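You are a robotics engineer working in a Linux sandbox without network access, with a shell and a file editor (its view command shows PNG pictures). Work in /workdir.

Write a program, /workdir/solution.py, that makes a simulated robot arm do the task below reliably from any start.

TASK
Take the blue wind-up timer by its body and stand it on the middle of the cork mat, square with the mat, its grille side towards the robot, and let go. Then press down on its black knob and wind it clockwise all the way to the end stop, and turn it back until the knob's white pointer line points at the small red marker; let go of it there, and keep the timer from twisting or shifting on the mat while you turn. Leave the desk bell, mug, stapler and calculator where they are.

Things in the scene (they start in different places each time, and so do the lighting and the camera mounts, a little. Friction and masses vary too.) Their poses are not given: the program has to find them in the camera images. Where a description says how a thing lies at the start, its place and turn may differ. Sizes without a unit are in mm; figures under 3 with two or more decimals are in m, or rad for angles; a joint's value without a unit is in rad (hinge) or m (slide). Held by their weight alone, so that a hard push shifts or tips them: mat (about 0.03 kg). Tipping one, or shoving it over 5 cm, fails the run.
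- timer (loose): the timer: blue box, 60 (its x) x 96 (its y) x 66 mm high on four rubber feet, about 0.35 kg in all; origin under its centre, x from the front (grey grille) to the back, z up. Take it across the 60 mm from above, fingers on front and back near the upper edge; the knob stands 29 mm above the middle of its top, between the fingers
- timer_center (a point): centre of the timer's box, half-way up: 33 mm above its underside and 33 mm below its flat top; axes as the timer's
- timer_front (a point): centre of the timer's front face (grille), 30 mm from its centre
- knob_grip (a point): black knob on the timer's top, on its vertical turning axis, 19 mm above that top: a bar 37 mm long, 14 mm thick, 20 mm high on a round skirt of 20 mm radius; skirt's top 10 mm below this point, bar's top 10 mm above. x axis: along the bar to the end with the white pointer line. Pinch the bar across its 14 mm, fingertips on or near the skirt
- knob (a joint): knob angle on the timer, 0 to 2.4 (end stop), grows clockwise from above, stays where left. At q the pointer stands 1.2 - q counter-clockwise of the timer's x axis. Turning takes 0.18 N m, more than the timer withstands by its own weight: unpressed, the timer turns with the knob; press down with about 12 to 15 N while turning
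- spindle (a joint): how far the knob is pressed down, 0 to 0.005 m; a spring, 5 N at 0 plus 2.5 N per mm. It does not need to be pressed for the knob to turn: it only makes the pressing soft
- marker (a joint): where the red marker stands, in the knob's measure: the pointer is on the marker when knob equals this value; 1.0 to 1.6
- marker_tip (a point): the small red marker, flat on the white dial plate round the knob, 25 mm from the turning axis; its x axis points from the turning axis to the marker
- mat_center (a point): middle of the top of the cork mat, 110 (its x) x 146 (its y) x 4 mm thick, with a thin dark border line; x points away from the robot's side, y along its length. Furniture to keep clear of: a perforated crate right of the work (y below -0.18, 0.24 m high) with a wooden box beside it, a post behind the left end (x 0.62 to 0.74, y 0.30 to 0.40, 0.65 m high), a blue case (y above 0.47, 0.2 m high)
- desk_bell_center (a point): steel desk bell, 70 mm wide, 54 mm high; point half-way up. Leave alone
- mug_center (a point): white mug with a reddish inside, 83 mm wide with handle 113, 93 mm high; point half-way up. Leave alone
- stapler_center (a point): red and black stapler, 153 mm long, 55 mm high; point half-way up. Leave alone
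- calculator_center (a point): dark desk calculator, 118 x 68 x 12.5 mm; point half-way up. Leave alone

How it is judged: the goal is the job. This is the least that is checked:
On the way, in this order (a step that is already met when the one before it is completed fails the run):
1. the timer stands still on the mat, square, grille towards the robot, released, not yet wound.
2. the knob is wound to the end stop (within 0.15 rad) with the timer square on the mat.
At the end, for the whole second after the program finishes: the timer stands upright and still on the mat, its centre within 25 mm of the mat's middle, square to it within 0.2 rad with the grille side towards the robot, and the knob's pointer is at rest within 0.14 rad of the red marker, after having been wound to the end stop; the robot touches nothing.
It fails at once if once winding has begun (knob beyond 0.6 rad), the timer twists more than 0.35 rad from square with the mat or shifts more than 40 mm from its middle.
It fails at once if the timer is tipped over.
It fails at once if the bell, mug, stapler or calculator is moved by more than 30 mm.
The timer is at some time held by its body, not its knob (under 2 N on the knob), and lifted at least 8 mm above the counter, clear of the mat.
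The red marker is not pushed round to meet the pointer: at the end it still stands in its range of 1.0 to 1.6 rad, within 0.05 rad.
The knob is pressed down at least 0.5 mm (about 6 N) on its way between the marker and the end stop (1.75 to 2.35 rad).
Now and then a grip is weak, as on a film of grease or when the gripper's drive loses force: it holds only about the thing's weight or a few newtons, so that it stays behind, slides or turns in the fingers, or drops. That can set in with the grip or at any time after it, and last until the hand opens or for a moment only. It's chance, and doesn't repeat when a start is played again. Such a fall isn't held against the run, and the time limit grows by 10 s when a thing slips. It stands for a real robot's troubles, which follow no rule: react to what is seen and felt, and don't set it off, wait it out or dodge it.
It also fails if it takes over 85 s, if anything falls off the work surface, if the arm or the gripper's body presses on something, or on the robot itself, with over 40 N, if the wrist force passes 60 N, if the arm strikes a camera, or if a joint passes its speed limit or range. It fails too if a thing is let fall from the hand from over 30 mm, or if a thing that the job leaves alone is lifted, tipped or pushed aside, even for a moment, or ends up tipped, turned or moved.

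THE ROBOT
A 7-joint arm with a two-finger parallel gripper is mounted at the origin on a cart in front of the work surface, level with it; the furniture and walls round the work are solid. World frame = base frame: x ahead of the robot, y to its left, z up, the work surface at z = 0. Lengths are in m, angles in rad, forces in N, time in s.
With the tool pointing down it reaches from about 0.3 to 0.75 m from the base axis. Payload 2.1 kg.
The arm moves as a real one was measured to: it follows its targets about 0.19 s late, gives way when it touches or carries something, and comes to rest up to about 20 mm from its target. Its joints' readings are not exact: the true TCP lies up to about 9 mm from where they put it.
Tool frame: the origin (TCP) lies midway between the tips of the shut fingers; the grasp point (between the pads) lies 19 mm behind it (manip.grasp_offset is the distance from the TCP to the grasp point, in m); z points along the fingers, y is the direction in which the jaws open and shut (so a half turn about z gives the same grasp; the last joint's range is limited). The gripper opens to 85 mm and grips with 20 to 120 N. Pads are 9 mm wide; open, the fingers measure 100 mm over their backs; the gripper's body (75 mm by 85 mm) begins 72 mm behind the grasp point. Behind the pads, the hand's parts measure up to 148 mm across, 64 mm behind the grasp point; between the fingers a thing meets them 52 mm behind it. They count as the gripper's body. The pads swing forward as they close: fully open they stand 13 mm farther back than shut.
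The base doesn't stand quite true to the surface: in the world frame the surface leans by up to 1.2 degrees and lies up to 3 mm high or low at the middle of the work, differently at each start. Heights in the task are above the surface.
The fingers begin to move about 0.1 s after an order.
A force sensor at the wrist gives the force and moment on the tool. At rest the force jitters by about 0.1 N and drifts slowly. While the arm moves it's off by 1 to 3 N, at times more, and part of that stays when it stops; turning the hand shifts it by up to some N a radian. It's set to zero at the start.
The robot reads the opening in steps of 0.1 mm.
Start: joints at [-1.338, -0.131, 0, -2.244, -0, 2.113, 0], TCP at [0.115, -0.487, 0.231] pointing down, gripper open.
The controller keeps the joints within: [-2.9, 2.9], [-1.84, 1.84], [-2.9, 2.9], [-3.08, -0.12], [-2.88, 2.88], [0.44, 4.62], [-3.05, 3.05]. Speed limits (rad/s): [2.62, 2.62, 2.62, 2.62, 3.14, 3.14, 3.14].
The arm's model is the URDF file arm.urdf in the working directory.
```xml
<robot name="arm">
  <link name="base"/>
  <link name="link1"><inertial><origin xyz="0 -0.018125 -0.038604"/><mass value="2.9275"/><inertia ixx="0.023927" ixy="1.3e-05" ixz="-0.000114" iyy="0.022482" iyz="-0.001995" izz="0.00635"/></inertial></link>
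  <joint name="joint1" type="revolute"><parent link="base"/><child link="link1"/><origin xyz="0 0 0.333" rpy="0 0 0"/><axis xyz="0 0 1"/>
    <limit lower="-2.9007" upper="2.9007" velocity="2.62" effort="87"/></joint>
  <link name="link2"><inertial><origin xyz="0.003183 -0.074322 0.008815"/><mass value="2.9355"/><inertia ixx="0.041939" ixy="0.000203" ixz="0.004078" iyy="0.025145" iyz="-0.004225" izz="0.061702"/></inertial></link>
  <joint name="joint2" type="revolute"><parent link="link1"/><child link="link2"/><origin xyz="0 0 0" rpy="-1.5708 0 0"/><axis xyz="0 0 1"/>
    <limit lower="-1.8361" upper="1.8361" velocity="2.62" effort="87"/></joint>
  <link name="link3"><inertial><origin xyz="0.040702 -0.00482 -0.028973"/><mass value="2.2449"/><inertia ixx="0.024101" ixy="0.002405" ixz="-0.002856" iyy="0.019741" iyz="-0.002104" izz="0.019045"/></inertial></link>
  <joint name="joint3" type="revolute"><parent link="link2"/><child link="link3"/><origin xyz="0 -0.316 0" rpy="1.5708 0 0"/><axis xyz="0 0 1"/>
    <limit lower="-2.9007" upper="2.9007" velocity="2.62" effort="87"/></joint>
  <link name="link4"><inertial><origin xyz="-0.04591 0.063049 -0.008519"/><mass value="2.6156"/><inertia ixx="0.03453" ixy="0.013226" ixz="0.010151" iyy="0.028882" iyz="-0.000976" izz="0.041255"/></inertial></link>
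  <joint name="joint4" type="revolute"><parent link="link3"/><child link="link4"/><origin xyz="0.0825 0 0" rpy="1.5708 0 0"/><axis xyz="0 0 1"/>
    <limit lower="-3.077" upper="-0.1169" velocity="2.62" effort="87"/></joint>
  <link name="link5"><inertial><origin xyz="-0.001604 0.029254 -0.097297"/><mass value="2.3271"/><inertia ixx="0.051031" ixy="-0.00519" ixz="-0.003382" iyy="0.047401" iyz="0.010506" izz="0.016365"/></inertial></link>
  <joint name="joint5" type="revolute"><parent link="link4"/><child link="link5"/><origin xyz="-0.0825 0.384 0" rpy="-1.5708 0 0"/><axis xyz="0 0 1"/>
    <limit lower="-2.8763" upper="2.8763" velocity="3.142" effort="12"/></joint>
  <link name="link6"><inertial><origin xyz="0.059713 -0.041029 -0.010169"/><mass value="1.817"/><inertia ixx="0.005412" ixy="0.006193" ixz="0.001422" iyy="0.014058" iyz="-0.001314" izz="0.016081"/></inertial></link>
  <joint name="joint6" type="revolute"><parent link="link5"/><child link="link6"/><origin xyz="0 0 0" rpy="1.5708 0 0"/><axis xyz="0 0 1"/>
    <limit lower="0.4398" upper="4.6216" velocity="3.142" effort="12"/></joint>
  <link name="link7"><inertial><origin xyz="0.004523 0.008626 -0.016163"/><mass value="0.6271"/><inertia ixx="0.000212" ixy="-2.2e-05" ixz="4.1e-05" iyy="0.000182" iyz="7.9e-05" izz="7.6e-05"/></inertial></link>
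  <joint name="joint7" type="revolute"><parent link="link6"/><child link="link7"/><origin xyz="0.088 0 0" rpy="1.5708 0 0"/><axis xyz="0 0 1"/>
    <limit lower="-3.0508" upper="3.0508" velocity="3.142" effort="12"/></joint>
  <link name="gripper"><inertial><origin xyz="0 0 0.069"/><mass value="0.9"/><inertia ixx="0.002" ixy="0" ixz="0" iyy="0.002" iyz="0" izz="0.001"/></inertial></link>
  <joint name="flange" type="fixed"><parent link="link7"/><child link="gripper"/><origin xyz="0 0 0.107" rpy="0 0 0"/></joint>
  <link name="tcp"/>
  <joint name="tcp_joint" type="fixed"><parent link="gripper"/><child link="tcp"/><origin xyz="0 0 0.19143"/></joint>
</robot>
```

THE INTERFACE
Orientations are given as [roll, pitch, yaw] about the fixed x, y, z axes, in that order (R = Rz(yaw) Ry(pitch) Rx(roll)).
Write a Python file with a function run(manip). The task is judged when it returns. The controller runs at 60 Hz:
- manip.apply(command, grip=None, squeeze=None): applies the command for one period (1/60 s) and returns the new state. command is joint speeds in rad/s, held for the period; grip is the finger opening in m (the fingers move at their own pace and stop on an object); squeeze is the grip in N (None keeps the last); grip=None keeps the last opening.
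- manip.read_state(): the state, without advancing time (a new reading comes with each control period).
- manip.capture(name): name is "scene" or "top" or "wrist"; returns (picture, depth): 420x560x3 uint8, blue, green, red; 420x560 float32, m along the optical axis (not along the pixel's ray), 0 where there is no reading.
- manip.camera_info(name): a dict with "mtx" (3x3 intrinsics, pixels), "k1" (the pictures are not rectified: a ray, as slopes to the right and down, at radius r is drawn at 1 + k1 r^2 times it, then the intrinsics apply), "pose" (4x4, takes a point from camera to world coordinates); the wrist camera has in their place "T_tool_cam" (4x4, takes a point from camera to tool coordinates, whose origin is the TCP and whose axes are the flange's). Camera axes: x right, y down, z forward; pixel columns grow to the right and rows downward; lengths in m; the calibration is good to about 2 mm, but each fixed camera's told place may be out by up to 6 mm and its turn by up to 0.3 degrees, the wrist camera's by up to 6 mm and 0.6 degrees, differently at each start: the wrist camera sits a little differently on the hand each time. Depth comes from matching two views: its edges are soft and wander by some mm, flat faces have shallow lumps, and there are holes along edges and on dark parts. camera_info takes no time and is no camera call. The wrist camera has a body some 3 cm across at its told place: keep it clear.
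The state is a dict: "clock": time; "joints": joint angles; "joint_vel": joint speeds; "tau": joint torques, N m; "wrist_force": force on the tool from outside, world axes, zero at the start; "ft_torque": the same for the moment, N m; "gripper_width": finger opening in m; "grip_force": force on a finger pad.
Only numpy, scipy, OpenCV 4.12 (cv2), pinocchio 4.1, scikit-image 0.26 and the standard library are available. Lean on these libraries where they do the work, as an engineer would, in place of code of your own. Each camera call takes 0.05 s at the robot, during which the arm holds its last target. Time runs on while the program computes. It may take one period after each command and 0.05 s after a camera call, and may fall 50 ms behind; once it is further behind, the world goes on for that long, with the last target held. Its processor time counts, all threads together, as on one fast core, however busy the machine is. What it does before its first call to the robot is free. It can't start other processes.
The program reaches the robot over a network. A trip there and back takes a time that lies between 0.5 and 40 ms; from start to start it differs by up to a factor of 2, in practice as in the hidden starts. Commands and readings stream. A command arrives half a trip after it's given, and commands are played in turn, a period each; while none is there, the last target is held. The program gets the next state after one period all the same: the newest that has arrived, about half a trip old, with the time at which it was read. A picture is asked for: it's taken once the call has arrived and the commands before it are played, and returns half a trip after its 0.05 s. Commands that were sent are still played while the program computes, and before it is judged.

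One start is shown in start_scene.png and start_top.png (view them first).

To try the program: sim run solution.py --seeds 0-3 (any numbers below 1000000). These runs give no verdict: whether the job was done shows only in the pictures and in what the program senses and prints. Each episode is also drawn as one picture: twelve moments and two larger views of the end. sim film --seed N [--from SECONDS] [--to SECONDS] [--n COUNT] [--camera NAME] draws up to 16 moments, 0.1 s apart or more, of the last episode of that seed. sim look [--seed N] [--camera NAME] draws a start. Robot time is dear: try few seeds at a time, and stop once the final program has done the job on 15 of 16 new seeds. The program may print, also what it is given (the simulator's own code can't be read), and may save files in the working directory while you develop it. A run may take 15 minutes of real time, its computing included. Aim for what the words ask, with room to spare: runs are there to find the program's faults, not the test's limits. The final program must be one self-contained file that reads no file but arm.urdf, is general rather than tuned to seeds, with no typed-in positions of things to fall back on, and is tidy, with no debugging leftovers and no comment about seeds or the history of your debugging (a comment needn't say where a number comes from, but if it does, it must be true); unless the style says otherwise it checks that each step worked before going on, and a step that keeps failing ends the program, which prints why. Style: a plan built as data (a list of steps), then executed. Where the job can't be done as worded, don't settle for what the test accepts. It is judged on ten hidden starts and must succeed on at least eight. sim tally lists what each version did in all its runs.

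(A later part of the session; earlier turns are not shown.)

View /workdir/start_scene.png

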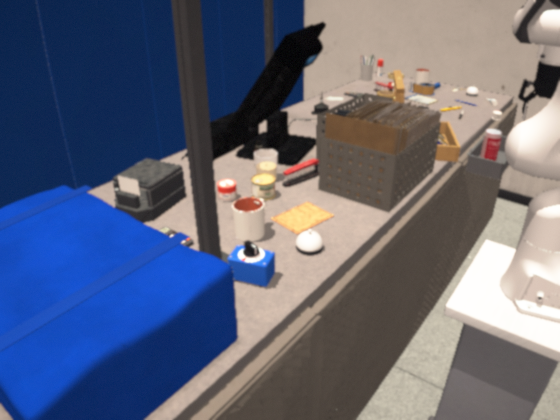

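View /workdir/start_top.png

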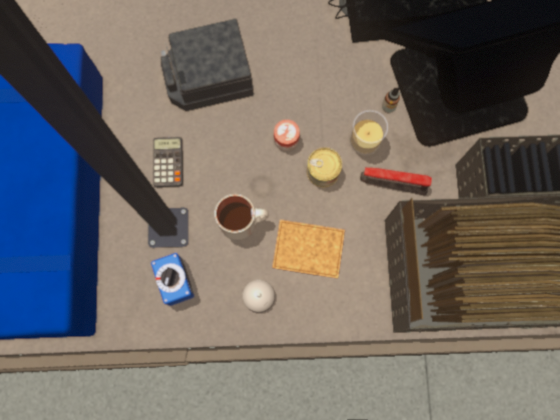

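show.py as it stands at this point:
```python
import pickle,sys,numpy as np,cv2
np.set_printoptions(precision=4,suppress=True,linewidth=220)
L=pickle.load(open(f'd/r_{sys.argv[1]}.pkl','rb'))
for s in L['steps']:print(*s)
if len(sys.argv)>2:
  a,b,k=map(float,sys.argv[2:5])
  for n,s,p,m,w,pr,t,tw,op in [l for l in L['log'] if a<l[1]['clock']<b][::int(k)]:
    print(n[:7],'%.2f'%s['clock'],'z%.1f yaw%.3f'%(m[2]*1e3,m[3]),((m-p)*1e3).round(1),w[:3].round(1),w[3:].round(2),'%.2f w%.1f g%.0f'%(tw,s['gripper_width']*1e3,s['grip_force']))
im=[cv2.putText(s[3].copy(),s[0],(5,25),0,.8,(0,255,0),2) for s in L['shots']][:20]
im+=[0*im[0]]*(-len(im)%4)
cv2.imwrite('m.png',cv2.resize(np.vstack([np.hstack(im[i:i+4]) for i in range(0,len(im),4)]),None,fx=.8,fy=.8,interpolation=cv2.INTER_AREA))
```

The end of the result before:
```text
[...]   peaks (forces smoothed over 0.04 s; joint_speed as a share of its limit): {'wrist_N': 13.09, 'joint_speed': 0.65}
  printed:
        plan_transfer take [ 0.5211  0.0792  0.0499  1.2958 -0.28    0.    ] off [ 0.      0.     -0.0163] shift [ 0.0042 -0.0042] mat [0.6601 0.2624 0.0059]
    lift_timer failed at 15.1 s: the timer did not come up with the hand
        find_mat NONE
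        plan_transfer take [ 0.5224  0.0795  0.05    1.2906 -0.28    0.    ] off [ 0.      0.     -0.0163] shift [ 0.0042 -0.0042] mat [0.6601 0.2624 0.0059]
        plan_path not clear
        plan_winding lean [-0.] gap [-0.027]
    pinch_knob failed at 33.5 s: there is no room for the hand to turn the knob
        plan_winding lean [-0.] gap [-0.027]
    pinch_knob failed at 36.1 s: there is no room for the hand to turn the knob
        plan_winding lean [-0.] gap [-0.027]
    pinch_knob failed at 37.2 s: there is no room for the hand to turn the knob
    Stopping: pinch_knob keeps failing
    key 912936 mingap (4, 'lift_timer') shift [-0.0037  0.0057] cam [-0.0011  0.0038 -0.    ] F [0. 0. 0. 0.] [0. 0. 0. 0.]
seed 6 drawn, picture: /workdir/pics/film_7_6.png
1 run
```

```bash
cd /workdir; python3 show.py 438173 13.5 17 6; python3 show.py 438173 38 60 15 | grep -v None; cp m.png m2.png; python3 show.py 912936 13.5 16.5 6
```

View /workdir/m2.png

View /workdir/m.png

```text
survey 0.0 [ 0.5232  0.0518  0.066  -0.2606] [0.583  0.3589 0.004  0.3139] None None 0.085344
swing_in 2.6 [ 0.5232  0.0518  0.066  -0.2606] [0.583  0.3589 0.004  0.3139] None None 0.085008
calibrate 6.4 [0.529  0.0356 0.0664 2.8579] [0.583  0.3589 0.004  0.3139] None 1.2872914541402924 0.085008
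locate_mat 9.3 [0.529  0.0356 0.0664 2.8579] [0.5921 0.3439 0.0073 0.2972] None 1.2872914541402924 0.085008
take_timer 14.4 [0.529  0.0356 0.0664 2.8579] [0.5921 0.3439 0.0073 0.2972] None 1.2872914541402924 0.059359999999999996
lift_timer 15.3 [0.5294 0.0369 0.0656 2.8567] [0.5921 0.3439 0.0073 0.2972] None 1.2872914541402924 0.05824
take_timer 22.4 [0.5292 0.0354 0.0664 2.8589] [0.5921 0.3439 0.0073 0.2972] None 1.292318154647192 0.057232
lift_timer 23.5 [0.5297 0.0381 0.0881 2.8592] [0.5921 0.3439 0.0073 0.2972] None 1.292318154647192 0.057232
carry_timer 28.7 [0.5932 0.3387 0.0921 0.297 ] [0.5921 0.3439 0.0073 0.2972] None 1.292318154647192 0.057232
set_down_timer 32.9 [0.5915 0.3378 0.0729 0.2967] [0.5921 0.3439 0.0073 0.2972] None 1.292318154647192 0.076048
check_placing 34.2 [0.5922 0.3378 0.0719 0.2946] [0.5922 0.3443 0.0061 0.2998] 0.25559261615504947 1.278839733813882 0.076048
pinch_knob 42.0 [0.5922 0.3378 0.0719 0.2946] [0.5922 0.3443 0.0061 0.2998] 0.25559261615504947 1.278839733813882 0.010528
press_knob 42.8 [0.5922 0.3378 0.0719 0.2946] [0.5922 0.3443 0.0061 0.2998] 0.25559261615504947 1.278839733813882 0.010528
wind_to_stop 51.7 [0.5935 0.3387 0.0732 0.2993] [0.5922 0.3443 0.0061 0.2998] 0.25559261615504947 1.278839733813882 0.010528
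turn_to_marker 55.7 [0.5922 0.3406 0.0711 0.2983] [0.5922 0.3443 0.0061 0.2998] 0.25559261615504947 1.278839733813882 0.010528
let_go 57.8 [0.5922 0.3406 0.0711 0.2983] [0.5922 0.3443 0.0061 0.2998] None 1.278839733813882 0.026992
check_result 60.6 [0.5947 0.3356 0.0729 0.3139] [0.5947 0.3418 0.0069 0.3136] 1.2865700906182782 1.278839733813882 0.026992
take_ti 13.52 z50.7 yaw1.283 [-0.5 -0.3  1.1 -3.9  2.8  0.3] [-0.   0.3 -0.3] [-0.24  0.16  0.  ] 0.00 w76.0 g0
take_ti 13.62 z50.2 yaw1.284 [-0.4 -0.2  0.6 -3.2  2.1  0. ] [-0.   0.1  0.3] [-0.23  0.16  0.  ] 0.00 w76.0 g0
take_ti 13.72 z50.2 yaw1.285 [-0.4 -0.1  0.6 -2.4  1.4 -0.2] [-0.2  0.2  0.4] [-0.23  0.15  0.  ] 0.00 w76.0 g0
take_ti 13.82 z50.2 yaw1.285 [-0.4 -0.1  0.6 -1.7  0.8 -0.2] [-0.   0.2  0.4] [-0.23  0.14 -0.  ] -0.00 w63.8 g0
take_ti 13.92 z50.4 yaw1.286 [-0.2 -0.1  0.8 -1.   0.4 -0.7] [-2.9 -0.6  5.3] [-0.21  0.9   0.13] 0.13 w59.1 g23
take_ti 14.02 z50.4 yaw1.286 [-0.2 -0.1  0.8 -0.9  0.2 -0.7] [-1.1 -0.2  2.5] [-0.3   0.42  0.04] 0.04 w59.1 g23
take_ti 14.12 z50.4 yaw1.286 [-0.2 -0.1  0.8 -0.8  0.1 -0.7] [-0.9 -0.3  2. ] [-0.33  0.36  0.02] 0.02 w59.1 g23
take_ti 14.22 z50.4 yaw1.286 [-0.2 -0.1  0.8 -0.8 -0.1 -0.7] [-0.9 -0.2  1.9] [-0.34  0.37  0.02] 0.02 w59.1 g23
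take_ti 14.32 z50.4 yaw1.287 [-0.2 -0.1  0.8 -0.5 -0.3 -0.6] [-0.3  0.   1.4] [-0.33  0.22  0.  ] 0.00 w59.4 g17
lift_ti 14.42 z50.3 yaw1.287 [-0.2 -0.1  0.8 -0.4 -0.4 -0.6] [-0.3 -0.1  1.3] [-0.34  0.25  0.01] 0.01 w59.4 g17
lift_ti 14.52 z50.3 yaw1.287 [-0.2 -0.1 -0.4 -0.4 -0.5 -0.6] [-0.4 -0.   1.5] [-0.32  0.25  0.01] 0.01 w59.4 g17
lift_ti 14.62 z50.5 yaw1.287 [-0.1 -0.1 -4.4 -0.3 -0.6 -0.9] [-0.8  0.1  0.3] [-0.3   0.36  0.03] 0.03 w59.4 g17
lift_ti 14.72 z51.8 yaw1.287 [-0.   0.1 -8.8  0.2 -1.2 -0.7] [-0.6  0.3 -1.5] [-0.28  0.22  0.02] 0.02 w59.4 g16
lift_ti 14.82 z55.8 yaw1.290 [  0.    0.2 -10.7   3.   -1.9  -0.9] [-0.2  0.1 -1.8] [-0.26  0.18  0.01] 0.01 w59.4 g14
lift_ti 14.92 z61.3 yaw1.292 [  0.    0.1 -10.1   4.7  -2.1  -0.8] [-0.2  0.4 -2. ] [-0.25  0.19  0.  ] 0.00 w59.4 g12
lift_ti 15.02 z67.1 yaw1.292 [-0.   0.1 -6.4  4.7 -2.2 -0.6] [-0.5  0.1 -1.3] [-0.25  0.18  0.  ] 0.00 w58.9 g16
lift_ti 15.12 z70.3 yaw1.291 [ 0.   0.1 -3.2  4.2 -2.2 -0.7] [ 0.1  0.2 -0.5] [-0.26  0.17  0.  ] 0.00 w58.5 g17
lift_ti 15.22 z71.3 yaw1.290 [ 0.   0.1 -2.3  3.3 -1.7 -0.8] [-0.2  0.4 -1. ] [-0.26  0.16  0.  ] 0.00 w58.4 g17
lift_ti 15.32 z71.9 yaw1.290 [ 0.   0.1 -1.7  2.5 -1.1 -0.7] [-0.   0.5 -1.3] [-0.26  0.16  0.  ] 0.00 w58.2 g17
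lift_ti 15.48 z72.7 yaw1.289 [ 0.   0.1 -0.9  1.6 -0.8 -0.7] [ 0.1  0.5 -1.1] [-0.28  0.16  0.01] 0.01 w58.0 g17
lift_ti 15.58 z73.2 yaw1.289 [ 0.3  0.1 -0.4  1.4 -0.9 -1.3] [-0.5  0.4  0.6] [-0.23  0.18  0.01] 0.01 w67.6 g0
lift_ti 15.68 z74.4 yaw1.288 [ 1.   0.2  0.8  1.1 -1.5 -3. ] [-0.3  0.   0.7] [-0.23  0.16  0.  ] 0.00 w75.9 g0
lift_ti 15.78 z75.4 yaw1.288 [ 1.2  0.3  0.4  1.  -1.8 -3.5] [-0.4  0.   0.1] [-0.23  0.15 -0.  ] -0.00 w76.0 g0
lift_ti 15.88 z77.1 yaw1.288 [ 1.   0.4 -3.4  1.  -1.6 -2.9] [ 0.3  0.2 -0.8] [-0.24  0.17 -0.01] -0.01 w76.0 g0
lift_ti 15.98 z82.5 yaw1.288 [ 0.6  0.6 -8.1  1.  -1.  -2. ] [ 0.1  0.  -1.1] [-0.22  0.18 -0.  ] -0.00 w76.0 g0
lift_ti 16.08 z93.0 yaw1.288 [  0.4   0.1 -10.    0.6  -0.5  -1.4] [-0.  -0.2 -0.6] [-0.24  0.16  0.  ] 0.00 w76.0 g0
lift_ti 16.18 z106.3 yaw1.287 [ 0.6 -0.3 -9.3  0.2 -0.6 -1.7] [-0.8  0.2 -0.1] [-0.24  0.16 -0.  ] -0.00 w76.0 g0
lift_ti 16.28 z119.3 yaw1.287 [ 0.5 -0.3 -8.6  0.1 -0.8 -2.2] [0.1 0.5 0.6] [-0.24  0.16  0.  ] 0.00 w76.0 g0
lift_ti 16.38 z131.6 yaw1.287 [ 0.3 -0.  -6.4  0.2 -0.9 -2.2] [ 0.4 -0.2  0.1] [-0.23  0.16 -0.  ] -0.00 w76.0 g0
lift_ti 16.48 z141.3 yaw1.287 [ 0.1  0.4 -2.3  0.3 -1.2 -2.4] [0.2 0.7 0.5] [-0.23  0.16 -0.  ] -0.00 w76.0 g0
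lift_ti 16.58 z145.9 yaw1.288 [-0.2  0.7  0.9  0.5 -1.2 -2.3] [ 0.  -0.1  1. ] [-0.21  0.17  0.  ] 0.00 w76.0 g0
take_ti 16.68 z146.3 yaw1.288 [-0.6  0.6  1.3  0.6 -1.1 -1.6] [-0.2 -0.   0.2] [-0.22  0.17  0.  ] 0.00 w76.0 g0
take_ti 16.78 z146.2 yaw1.287 [-1.7 -1.2  1.   1.8 -3.3 -1.3] [-0.  -0.4 -0.1] [-0.23  0.17 -0.  ] -0.00 w76.0 g0
take_ti 16.88 z146.3 yaw1.285 [-4.  -5.   0.6  4.4 -7.7 -1.6] [-0.3 -0.5  0. ] [-0.27  0.19  0.  ] 0.00 w76.0 g0
take_ti 16.98 z146.9 yaw1.279 [ -6.2  -8.9   0.2   6.9 -12.2  -1.7] [-0.8 -0.7  0.2] [-0.29  0.2  -0.01] -0.01 w76.0 g0
check_placing 34.2 [0.5922 0.3378 0.0719 0.2946] [0.5922 0.3443 0.0061 0.2998] 0.25559261615504947 1.278839733813882 0.076048
pinch_knob 42.0 [0.5922 0.3378 0.0719 0.2946] [0.5922 0.3443 0.0061 0.2998] 0.25559261615504947 1.278839733813882 0.010528
press_knob 42.8 [0.5922 0.3378 0.0719 0.2946] [0.5922 0.3443 0.0061 0.2998] 0.25559261615504947 1.278839733813882 0.010528
wind_to_stop 51.7 [0.5935 0.3387 0.0732 0.2993] [0.5922 0.3443 0.0061 0.2998] 0.25559261615504947 1.278839733813882 0.010528
turn_to_marker 55.7 [0.5922 0.3406 0.0711 0.2983] [0.5922 0.3443 0.0061 0.2998] 0.25559261615504947 1.278839733813882 0.010528
check_result 60.6 [0.5947 0.3356 0.0729 0.3139] [0.5947 0.3418 0.0069 0.3136] 1.2865700906182782 1.278839733813882 0.026992
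pinch_k 38.02 z134.3 yaw1.241 [-0.  -0.1  2.5  2.  -1.3 -2.5] [-0.1  0.4  3.3] [-1.06  0.18 -0.02] -0.01 w27.0 g0
pinch_k 38.27 z122.8 yaw1.240 [-2.3 -0.1  9.1  1.4 -1.5  4.6] [-0.4 -0.1  3.2] [-1.05  0.19 -0.01] -0.00 w27.0 g0
pinch_k 38.52 z103.4 yaw1.240 [-2.2 -0.5  3.9  1.2 -0.6  4.7] [-0.2  0.4  2.8] [-1.09  0.18 -0.01] -0.01 w27.0 g0
pinch_k 38.77 z100.2 yaw1.240 [-0.8  0.   1.3  0.9 -0.9  1. ] [0.1 0.2 3.4] [-1.06  0.18 -0.02] -0.02 w27.0 g0
pinch_k 39.02 z99.8 yaw1.240 [-0.1  0.   0.9  0.6 -0.7 -2.3] [-0.1  0.4  3.3] [-1.07  0.19 -0.01] -0.01 w27.0 g0
pinch_k 39.27 z98.9 yaw1.239 [ 0.3 -0.2 -0.1  0.3  0.2 -3.6] [-0.3  0.3  3.5] [-1.07  0.19 -0.01] -0.00 w27.0 g0
pinch_k 39.52 z99.0 yaw1.239 [ 0.3 -0.   0.1  0.2 -0.  -2. ] [-0.1  0.1  3.2] [-1.06  0.18 -0.01] -0.01 w27.0 g0
pinch_k 39.77 z99.0 yaw1.239 [ 0.2  0.   0.1  0.1 -0.1 -1.1] [-0.5  0.3  3.4] [-1.07  0.17 -0.02] -0.01 w27.0 g0
pinch_k 40.02 z98.5 yaw1.239 [ 0.   0.1  1.2  0.  -0.2 -0.3] [0.2 0.1 0.2] [ 0.01 -0.    0.01] 0.01 w27.0 g0
pinch_k 40.27 z95.4 yaw1.239 [-0.4  0.   0.9 -0.   0.1  1.8] [ 0.4 -0.6  0. ] [ 0.02  0.01 -0.  ] -0.01 w27.0 g0
pinch_k 40.52 z94.0 yaw1.239 [-0.1  0.2  2.3 -0.  -1.4  2.3] [-0.7 -0.8  1.4] [0.01 0.21 0.11] 0.11 w27.0 g1
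pinch_k 40.77 z93.8 yaw1.239 [-0.1  0.3  4.   0.  -3.8  2.2] [-1.5 -1.5  3.7] [0.13 0.26 0.15] 0.15 w27.0 g2
pinch_k 41.02 z93.8 yaw1.240 [-0.   0.3  0.5  1.3 -3.1  0.5] [-1.6 -1.6  4. ] [0.19 0.31 0.18] 0.19 w27.0 g2
pinch_k 41.27 z93.9 yaw1.242 [-0.   0.4 -1.   3.  -1.8 -1.4] [-1.6 -1.5  3.5] [0.14 0.33 0.18] 0.19 w27.0 g2
pinch_k 41.52 z94.8 yaw1.243 [-0.9  1.5 -0.1  4.  -1.9  0.9] [0.7 0.1 0.3] [ 0.28 -0.05  0.  ] 0.00 w12.9 g24
pinch_k 41.77 z95.0 yaw1.241 [-0.8  1.5  0.1  2.4 -1.9  1.3] [-0.3 -0.   1.4] [0.37 0.2  0.16] 0.16 w10.5 g74
press_k 42.02 z95.0 yaw1.241 [-0.8  1.4  0.1  1.6 -1.5  1.5] [-0.3  0.2  1.8] [0.48 0.19 0.19] 0.19 w10.5 g74
press_k 42.27 z94.7 yaw1.240 [-0.9  1.4 -0.1  1.2 -0.6  1.7] [-0.6  0.5  3.9] [0.82 0.1  0.2 ] 0.21 w10.5 g75
press_k 42.52 z91.7 yaw1.240 [-1.4  1.3 -3.2  1.2  2.8  1. ] [ 1.4  2.1 10.7] [ 2.05 -0.73  0.02] 0.02 w10.5 g75
press_k 42.77 z89.2 yaw1.239 [-1.1  1.4 -5.6  0.2  4.6  2.9] [-0.7  1.  16. ] [ 2.57 -0.42  0.25] 0.25 w10.5 g76
wind_to 43.02 z89.4 yaw1.233 [-1.   1.5 -5.4 33.9  4.7  5.3] [-1.2  0.3 16.1] [ 2.32 -0.25  0.32] 0.33 w10.5 g76
wind_to 43.27 z89.7 yaw1.112 [-0.8  1.6 -5.1 53.2  6.3  7.9] [-2.  -0.3 15.8] [ 2.21 -0.3   0.47] 0.48 w10.5 g76
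wind_to 43.52 z90.1 yaw0.976 [-0.8  1.9 -4.8 23.   6.7  5.4] [-1.9  0.  15.6] [ 2.11 -0.49  0.44] 0.45 w10.5 g76
wind_to 43.77 z90.4 yaw0.949 [-0.8  1.8 -4.5  1.8  5.9  5.5] [-2.2  0.9 14.9] [ 2.23 -0.46  0.52] 0.53 w10.5 g76
wind_to 44.08 z90.4 yaw0.949 [-0.9  1.9 -4.5  4.2  5.1  2.3] [-1.8  0.9 15. ] [ 2.18 -0.53  0.46] 0.47 w10.5 g76
wind_to 44.33 z90.5 yaw0.923 [-0.8  1.9 -4.4 24.4  4.1  4.6] [-1.7  1.4 15.1] [ 2.3  -0.52  0.53] 0.55 w10.5 g76
wind_to 44.58 z90.8 yaw0.826 [-0.8  2.1 -4.1 45.3  2.8  4. ] [-1.2  1.2 14.4] [ 2.14 -0.65  0.5 ] 0.50 w10.5 g76
wind_to 44.83 z91.4 yaw0.683 [-0.8  2.3 -3.5 46.2  2.2  3.4] [-0.9  1.4 14.2] [ 2.07 -0.86  0.49] 0.50 w10.5 g76
wind_to 45.08 z91.7 yaw0.539 [-0.7  2.6 -3.2 43.8  1.5  3.4] [-0.9  1.4 14.4] [ 2.   -0.94  0.52] 0.53 w10.5 g76
wind_to 45.33 z92.0 yaw0.416 [-0.7  2.8 -2.8 22.2 -0.4  2.9] [-1.3  1.7 14.5] [ 1.77 -1.01  0.49] 0.50 w10.5 g76
wind_to 45.58 z92.4 yaw0.367 [-0.7  2.9 -2.5  1.3 -1.1  2. ] [-1.2  1.1 14. ] [ 1.72 -1.1   0.46] 0.46 w10.5 g76
wind_to 45.83 z92.2 yaw0.367 [-0.7  3.1 -2.7  1.7 -1.9 -4.3] [-1.9  1.2 14.9] [ 1.74 -0.97  0.46] 0.47 w10.5 g76
wind_to 46.14 z92.1 yaw0.367 [-0.8  3.  -2.8  7.1 -1.3 -3.8] [-1.7  1.8 14.3] [ 1.84 -0.97  0.53] 0.54 w10.5 g76
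wind_to 46.39 z92.6 yaw0.329 [-0.8  3.  -2.3 30.4 -2.4  2. ] [-1.5  1.6 13.5] [ 1.76 -0.86  0.56] 0.57 w10.5 g76
wind_to 46.64 z92.3 yaw0.217 [-0.8  3.  -2.5 47.  -7.9  4.4] [-1.   1.7 14.7] [ 1.7  -1.19  0.54] 0.55 w10.5 g76
wind_to 46.89 z92.8 yaw0.072 [-0.6  3.1 -2.1 46.2 -7.7  8.9] [-1.8  1.3 15.4] [ 1.4  -1.18  0.49] 0.49 w10.5 g76
wind_to 47.14 z93.3 yaw-0.071 [-0.5  3.2 -1.5 41.8 -5.7 11.7] [-2.1  1.4 15.4] [ 1.1 -1.2  0.4] 0.41 w10.5 g76
wind_to 47.39 z93.7 yaw-0.181 [-0.3  3.3 -1.2 18.9 -4.6 11.5] [-1.3  1.2 14.9] [ 0.84 -1.21  0.33] 0.33 w10.5 g76
wind_to 47.64 z93.8 yaw-0.215 [ -0.4   3.4  -1.1   2.5 -11.2   6.2] [-1.5  1.2 14.4] [ 0.88 -1.08  0.33] 0.33 w10.5 g76
wind_to 47.89 z93.4 yaw-0.215 [ -0.4   3.3  -1.4   2.5 -11.3   4.5] [-1.7  1.6 14.5] [ 0.96 -1.05  0.36] 0.37 w10.5 g76
wind_to 48.21 z93.3 yaw-0.217 [-0.5  3.2 -1.6 11.7 -8.9  7.1] [-1.7  1.3 14.6] [ 0.85 -1.03  0.32] 0.33 w10.5 g76
wind_to 48.46 z92.9 yaw-0.267 [-0.5  3.1 -2.  36.5 -8.5  7.5] [-2.   0.5 14.9] [ 0.71 -1.07  0.27] 0.27 w10.5 g76
wind_to 48.71 z93.2 yaw-0.390 [-0.3  3.  -1.7 48.2 -5.3  9.7] [-0.9  1.  14.5] [ 0.57 -1.18  0.27] 0.27 w10.5 g76
wind_to 48.96 z93.1 yaw-0.535 [-0.1  2.8 -1.8 47.2 -2.2 11.5] [-1.2  1.2 14.5] [ 0.4  -1.17  0.26] 0.26 w10.5 g76
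wind_to 49.21 z93.0 yaw-0.677 [ 0.1  2.7 -1.8 39.9 -0.8 10.8] [-1.5  1.3 14.5] [ 0.17 -1.1   0.2 ] 0.20 w10.5 g76
wind_to 49.46 z92.9 yaw-0.776 [ 0.3  2.6 -2.  15.7  0.3  9.7] [-1.2  1.  14.7] [ 0.07 -1.    0.17] 0.17 w10.5 g76
wind_to 49.71 z92.1 yaw-0.802 [ 0.5  2.6 -2.8  1.2 -0.   6.6] [-2.1  0.6 15.6] [-0.14 -0.85  0.04] 0.03 w10.5 g76
wind_to 50.02 z92.1 yaw-0.802 [ 0.4  2.6 -2.7  2.6  1.8  6.3] [-1.8  0.6 15.2] [-0.03 -0.85  0.08] 0.08 w10.5 g76
wind_to 50.27 z92.7 yaw-0.819 [ 0.3  2.5 -2.2  8.   4.   7.8] [-0.4  0.9 13.7] [ 0.14 -1.    0.21] 0.21 w10.5 g76
wind_to 50.52 z92.4 yaw-0.842 [ 0.3  2.4 -2.5  8.   4.4  7.7] [-0.4  1.4 14. ] [ 0.12 -1.01  0.23] 0.24 w10.5 g76
wind_to 50.77 z92.3 yaw-0.865 [ 0.3  2.4 -2.5  7.6  4.8  6.6] [-0.6  1.6 14.3] [ 0.14 -1.01  0.23] 0.24 w10.5 g76
wind_to 51.02 z92.3 yaw-0.887 [ 0.4  2.4 -2.6  7.4  4.8  5.6] [-0.8  1.3 14.3] [ 0.16 -1.03  0.24] 0.24 w10.5 g76
wind_to 51.27 z92.2 yaw-0.910 [ 0.4  2.3 -2.6  7.4  4.7  4.8] [-0.8  1.7 14.3] [ 0.18 -1.03  0.25] 0.25 w10.5 g76
wind_to 51.52 z92.2 yaw-0.917 [ 0.6  2.4 -2.6 -6.5  1.9  2.7] [-1.5  1.8 14.3] [ 0.15 -0.66  0.17] 0.17 w10.5 g76
turn_to 51.83 z91.7 yaw-0.912 [ 0.6  2.4 -3.1 -1.2  3.3  1.1] [-1.8  1.7 15. ] [-0.02 -0.77  0.07] 0.07 w10.5 g76
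turn_to 52.08 z92.0 yaw-0.906 [  0.4   2.3  -2.9 -17.7   2.2   0.8] [-1.   2.5 14.2] [ 0.27 -0.93  0.18] 0.18 w10.5 g76
turn_to 52.33 z91.7 yaw-0.849 [  0.2   2.3  -3.2 -55.2   1.2   5.3] [-0.8  2.4 15. ] [ 0.19 -0.87 -0.12] -0.11 w10.5 g76
turn_to 52.58 z91.5 yaw-0.714 [ -0.    2.3  -3.3 -61.9   2.3   6. ] [-1.2  2.  14.6] [ 0.3  -0.91 -0.11] -0.11 w10.5 g76
turn_to 52.83 z91.3 yaw-0.569 [ -0.3   2.4  -3.5 -59.9   2.6   6.2] [-1.2  1.6 14.2] [ 0.45 -0.99 -0.08] -0.08 w10.5 g76
turn_to 53.08 z91.1 yaw-0.433 [ -0.5   2.4  -3.7 -42.    3.2   7.2] [-1.6  1.3 14.6] [ 0.62 -1.07 -0.03] -0.03 w10.5 g76
turn_to 53.33 z91.1 yaw-0.364 [ -0.7   2.4  -3.8 -15.7   3.7   7.4] [-1.6  2.  13.9] [ 0.73 -1.17  0.01] 0.02 w10.5 g76
turn_to 53.58 z91.0 yaw-0.352 [-0.7  2.4 -3.8 -6.   3.9  5.7] [-1.2  1.9 14.1] [ 0.8  -1.22  0.04] 0.04 w10.5 g76
turn_to 53.90 z91.0 yaw-0.348 [-0.7  2.5 -3.8 -4.4  4.   4. ] [-1.1  2.1 14.3] [ 0.79 -1.27  0.03] 0.03 w10.5 g76
turn_to 54.15 z90.9 yaw-0.322 [ -0.6   2.4  -3.9 -26.4   5.    3.9] [-1.6  2.2 14.7] [ 0.81 -1.14  0.01] 0.02 w10.5 g76
turn_to 54.40 z90.8 yaw-0.219 [ -0.9   2.4  -4.1 -45.6   4.5   4.8] [-1.2  1.9 15. ] [ 0.9  -1.18  0.03] 0.04 w10.5 g76
turn_to 54.65 z90.6 yaw-0.075 [ -1.2   2.4  -4.3 -45.6   4.4   5.5] [-1.5  2.  14.2] [ 1.06 -1.18  0.05] 0.06 w10.5 g76
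turn_to 54.90 z90.4 yaw0.069 [ -1.5   2.4  -4.5 -41.9   4.2   5.9] [-1.6  1.8 14. ] [ 1.25 -1.2   0.08] 0.09 w10.5 g76
turn_to 55.15 z90.2 yaw0.186 [ -1.8   2.5  -4.7 -15.8   2.7   5.4] [-1.2  1.9 14.1] [ 1.43 -1.2   0.11] 0.12 w10.5 g76
turn_to 55.40 z90.1 yaw0.221 [-1.8  2.5 -4.7  1.2  3.7  5.3] [-0.9  2.  14.2] [ 1.47 -1.24  0.1 ] 0.12 w10.5 g76
turn_to 55.65 z90.1 yaw0.220 [-1.7  2.4 -4.7  0.1  5.4  6.9] [-1.1  2.3 14.3] [ 1.52 -1.16  0.17] 0.18 w10.5 g76
let_go 55.96 z90.0 yaw0.226 [-1.7  2.5 -4.9  0.2  5.5  5.7] [-1.8  2.  14.8] [ 1.5  -1.09  0.15] 0.16 w10.5 g76
let_go 56.21 z90.0 yaw0.226 [-1.7  2.5 -4.8  0.3  5.4  4.8] [-1.9  1.9 14.3] [ 1.53 -1.1   0.17] 0.18 w10.5 g76
let_go 56.46 z92.5 yaw0.226 [-1.4  2.6 -2.4  0.7  2.5  4.4] [-2.8  1.5 10.4] [ 1.29 -0.22  0.16] 0.17 w10.5 g76
let_go 56.71 z95.0 yaw0.229 [-0.5  2.3  0.2  3.1 -1.1  2.4] [-2.   1.3  2.9] [1.05 0.49 0.2 ] 0.21 w10.5 g74
let_go 56.96 z95.1 yaw0.229 [ 2.6 -2.9  0.2  3.7 -2.3 -3.7] [ 0.6  0.  -0.2] [0.52 0.42 0.01] 0.00 w26.9 g0
let_go 57.21 z97.6 yaw0.227 [ 3.7 -3.2 -5.   1.  -4.2 -2.3] [ 0.1  0.3 -0.9] [ 0.51  0.45 -0.  ] 0.00 w27.0 g0
let_go 57.46 z119.3 yaw0.228 [ 2.8  1.  -7.2  2.4 -4.8 -1.5] [-0.   0.4 -0.6] [0.54 0.43 0.02] 0.02 w27.0 g0
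let_go 57.71 z142.7 yaw0.228 [ 2.7  0.  -1.4  2.5 -4.9 -2.3] [0.2 0.2 0.1] [0.54 0.4  0.01] 0.01 w27.0 g0
check_r 57.96 z145.2 yaw0.227 [ 1.6 -2.   0.2 -3.3 -2.4 -1.4] [ 0.3  0.  -0.5] [0.52 0.43 0.  ] 0.00 w27.0 g0
check_r 58.21 z145.5 yaw0.277 [  6.   -9.3  -0.2 -51.9 -18.3  -1.6] [-0.3 -0.5 -0.7] [ 0.46  0.38 -0.02] -0.02 w27.0 g0
check_r 58.46 z146.6 yaw0.475 [   7.3   -8.8   -0.8 -134.7  -35.9    9.5] [-0.1 -1.1 -0.8] [0.43 0.29 0.01] 0.00 w27.0 g0
check_r 58.71 z149.9 yaw0.771 [   3.3   -2.9   -0.  -233.8  -40.5   25.9] [-0.2  0.7 -0.6] [0.39 0.13 0.02] 0.03 w27.0 g0
check_r 58.96 z153.8 yaw1.231 [  -7.6   -1.9    1.2 -195.2  -43.7   11.9] [-0.2 -0.2  0.6] [ 0.37 -0.06  0.01] 0.01 w27.0 g0
check_r 59.21 z156.4 yaw1.643 [-10.4  -3.4   2.  -68.4 -29.9   3.4] [ 0.3 -0.3 -0.1] [ 0.51 -0.24  0.02] 0.02 w27.0 g0
check_r 59.46 z155.3 yaw1.791 [ -3.6  -2.3   0.3  -6.5 -11.1   3.3] [ 1.2  0.8 -0.9] [ 0.6  -0.28  0.03] 0.03 w27.0 g0
check_r 59.71 z154.2 yaw1.802 [-2.4 -1.2 -0.8  1.7 -3.8  3.4] [ 0.1 -0.1  0.2] [ 0.6  -0.23  0.02] 0.02 w27.0 g0
check_r 59.96 z154.1 yaw1.801 [-1.7 -0.4 -0.9  1.1 -2.8  3. ] [ 0.1  0.  -0.3] [ 0.6  -0.22  0.02] 0.02 w27.0 g0
survey 0.0 [ 0.5174  0.0849  0.066  -0.2627] [ 0.6544  0.2703  0.004  -0.1157] None None 0.085344
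swing_in 2.6 [ 0.5174  0.0849  0.066  -0.2627] [ 0.6544  0.2703  0.004  -0.1157] None None 0.085008
calibrate 6.6 [ 0.5211  0.0792  0.0662 -0.275 ] [ 0.6544  0.2703  0.004  -0.1157] None 1.070794479882083 0.085008
locate_mat 9.0 [ 0.5211  0.0792  0.0662 -0.275 ] [ 0.6601  0.2624  0.0059 -0.133 ] None 1.070794479882083 0.085008
take_timer 13.9 [ 0.5211  0.0792  0.0662 -0.275 ] [ 0.6601  0.2624  0.0059 -0.133 ] None 1.070794479882083 0.056672
lift_timer 15.1 [ 0.5212  0.0799  0.0814 -0.2796] [ 0.6601  0.2624  0.0059 -0.133 ] None 1.070794479882083 0.056
take_timer 23.7 [ 0.5224  0.0795  0.0663 -0.2801] [ 0.6601  0.2624  0.0059 -0.133 ] None 1.069701908175826 0.056672
lift_timer 24.8 [ 0.5226  0.0811  0.0845 -0.2752] [ 0.6601  0.2624  0.0059 -0.133 ] None 1.069701908175826 0.056223999999999996
carry_timer 28.2 [ 0.6654  0.2586  0.0903 -0.1367] [ 0.6601  0.2624  0.0059 -0.133 ] None 1.069701908175826 0.056223999999999996
set_down_timer 32.7 [ 0.6648  0.2583  0.0703 -0.1328] [ 0.6601  0.2624  0.0059 -0.133 ] None 1.069701908175826 0.076048
check_placing 33.5 [ 0.6644  0.2559  0.0703 -0.133 ] [ 0.6599  0.2624  0.0048 -0.1316] 0.18146269498717849 1.0882399350097935 0.076048
pinch_knob 33.5 [ 0.6644  0.2559  0.0703 -0.133 ] [ 0.6599  0.2624  0.0048 -0.1316] 0.18146269498717849 1.0882399350097935 0.076048
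pinch_knob 36.1 [ 0.6656  0.2567  0.0702 -0.1328] [ 0.6614  0.2636  0.0044 -0.1326] 0.1821776003447464 1.0882399350097935 0.076048
pinch_knob 37.2 [ 0.6655  0.2567  0.07   -0.1327] [ 0.6613  0.2636  0.0044 -0.1311] 0.19289202271074646 1.0882399350097935 0.076048
take_ti 13.51 z50.9 yaw1.294 [-0.5 -0.   1.  -1.3 -0.7  0.2] [-2.5 -1.2  1.4] [-0.38  0.63  0.07] 0.07 w59.0 g23
take_ti 13.61 z52.1 yaw1.295 [ 0.1 -0.4  2.2 -1.2 -1.7 -0.8] [-4.  -2.8  8.9] [-0.29  0.95  0.16] 0.17 w56.7 g77
take_ti 13.71 z51.5 yaw1.295 [-0.  -0.6  1.6 -1.2 -1.7 -0. ] [-3.1 -1.8  4.5] [-0.28  0.79  0.12] 0.12 w56.7 g77
take_ti 13.81 z51.5 yaw1.295 [-0.  -0.6  1.6 -1.1 -1.4 -0.1] [-3.3 -2.   4.1] [-0.37  0.86  0.11] 0.12 w56.7 g77
lift_ti 13.91 z51.5 yaw1.295 [-0.  -0.5  1.6 -0.8 -1.2 -0.3] [-2.9 -2.   4.2] [-0.39  0.74  0.09] 0.09 w56.7 g78
lift_ti 14.01 z51.1 yaw1.295 [ 0.  -0.4  0.4 -0.5 -0.9 -0.6] [-1.7 -1.5  1.9] [-0.43  0.38  0.  ] 0.00 w58.6 g31
lift_ti 14.11 z51.1 yaw1.296 [ 0.1 -0.4 -3.2 -0.2 -0.6 -0.9] [-1.6 -1.6  1.2] [-0.52  0.4  -0.01] -0.01 w58.7 g29
lift_ti 14.21 z51.7 yaw1.297 [ 0.2 -0.3 -8.3  1.7  0.1 -1.8] [-1.  -0.8 -2.2] [-0.58  0.32 -0.04] -0.04 w58.7 g28
lift_ti 14.31 z54.2 yaw1.300 [  0.2  -0.1 -11.6   4.1   1.8  -2.5] [-0.8 -0.7 -2. ] [-0.55  0.22 -0.06] -0.06 w58.7 g26
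lift_ti 14.41 z59.0 yaw1.301 [  0.2  -0.2 -12.1   4.8   3.2  -2.3] [-0.8 -0.7 -3.8] [-0.67  0.2  -0.05] -0.05 w56.0 g79
lift_ti 14.51 z63.5 yaw1.300 [ -0.7  -0.4 -10.1   4.6   4.1   1.3] [-1.1 -0.5 -3.7] [-0.73  0.31 -0.02] -0.02 w56.0 g79
lift_ti 14.61 z65.7 yaw1.300 [-1.1 -0.4 -8.2  3.9  4.3  3. ] [-1.1 -1.  -3.5] [-0.75  0.31 -0.02] -0.02 w56.0 g79
lift_ti 14.71 z66.4 yaw1.299 [-1.2 -0.2 -7.5  3.   4.1  3.4] [-0.9 -1.  -4. ] [-0.75  0.3  -0.02] -0.02 w56.0 g79
lift_ti 14.81 z67.7 yaw1.298 [-1.  -0.  -6.2  2.2  3.6  3. ] [-1.  -1.  -4.2] [-0.76  0.3  -0.02] -0.02 w56.0 g79
lift_ti 14.91 z69.8 yaw1.298 [-0.6  0.3 -4.1  1.8  2.5  1.8] [-1.1 -0.7 -4.1] [-0.75  0.3  -0.02] -0.02 w56.0 g79
lift_ti 15.01 z71.9 yaw1.297 [-0.2  0.6 -2.   1.7  1.1  0.5] [-1.1 -0.8 -4.1] [-0.74  0.3  -0.02] -0.02 w56.0 g79
lift_ti 15.17 z73.9 yaw1.297 [ 0.1  0.8 -0.   1.4 -0.1 -0.7] [-1. -1. -4.] [-0.74  0.3  -0.04] -0.03 w56.0 g79
lift_ti 15.27 z74.0 yaw1.297 [ 0.2  0.5  0.1  1.1 -0.1 -0.7] [-0.7 -0.8 -3.9] [-0.76  0.3  -0.03] -0.02 w56.0 g79
lift_ti 15.37 z74.0 yaw1.296 [ 0.2  0.2  0.1  0.7  0.  -0.5] [-0.9 -0.9 -4. ] [-0.76  0.31 -0.02] -0.02 w56.0 g79
lift_ti 15.47 z74.0 yaw1.296 [ 0.2 -0.1  0.8  0.4  0.1 -0.6] [ 0.   0.2 -0.1] [-0.   -0.    0.01] 0.01 w56.0 g79
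lift_ti 15.57 z73.9 yaw1.296 [ 0.1 -0.3  1.8 -0.1  0.3 -0.3] [-0. -0. -0.] [ 0.01 -0.01  0.01] 0.01 w56.0 g79
lift_ti 15.67 z73.5 yaw1.295 [-0.3 -0.4  2.5 -0.5  0.5  0.6] [-0.1  0.1  0.1] [ 0.   -0.01  0.01] 0.01 w56.0 g79
lift_ti 15.77 z72.4 yaw1.295 [-0.9 -0.4  2.5 -1.   1.1  2.8] [-0.1  0.4 -0. ] [ 0.02 -0.01  0.02] 0.02 w56.0 g79
lift_ti 15.87 z70.8 yaw1.294 [-1.6 -0.3  2.  -1.7  1.9  5.6] [ 0.1 -0.2 -0.3] [ 0.   -0.01  0.01] 0.01 w56.0 g79
lift_ti 15.97 z69.1 yaw1.293 [-1.7 -0.1  1.5 -3.2  2.4  6.4] [-0.4 -0.2 -0.3] [-0.    0.01  0.01] 0.01 w56.0 g79
lift_ti 16.07 z67.6 yaw1.292 [-1.4 -0.   1.  -4.3  2.4  5.5] [-0.4 -0.2  0.1] [-0.01 -0.   -0.  ] -0.00 w56.0 g79
lift_ti 16.17 z66.2 yaw1.292 [-1.1  0.1  0.7 -3.9  2.   4.3] [-0.7 -0.   0.4] [-0.   -0.01 -0.  ] -0.00 w56.0 g79
lift_ti 16.27 z65.0 yaw1.293 [-0.8  0.1  0.7 -3.1  1.6  3.3] [-0.2 -0.3  0.2] [-0.01 -0.   -0.  ] -0.00 w56.0 g79
lift_ti 16.37 z64.0 yaw1.293 [-0.7 -0.   0.8 -2.4  1.1  2.5] [-0.4 -0.2 -0.1] [-0.01 -0.01 -0.  ] -0.00 w56.0 g79
lift_ti 16.47 z63.1 yaw1.294 [-0.5 -0.1  0.9 -1.9  0.8  1.9] [ 0.1 -0.1  0.1] [-0.01 -0.01 -0.01] -0.01 w56.0 g79
```

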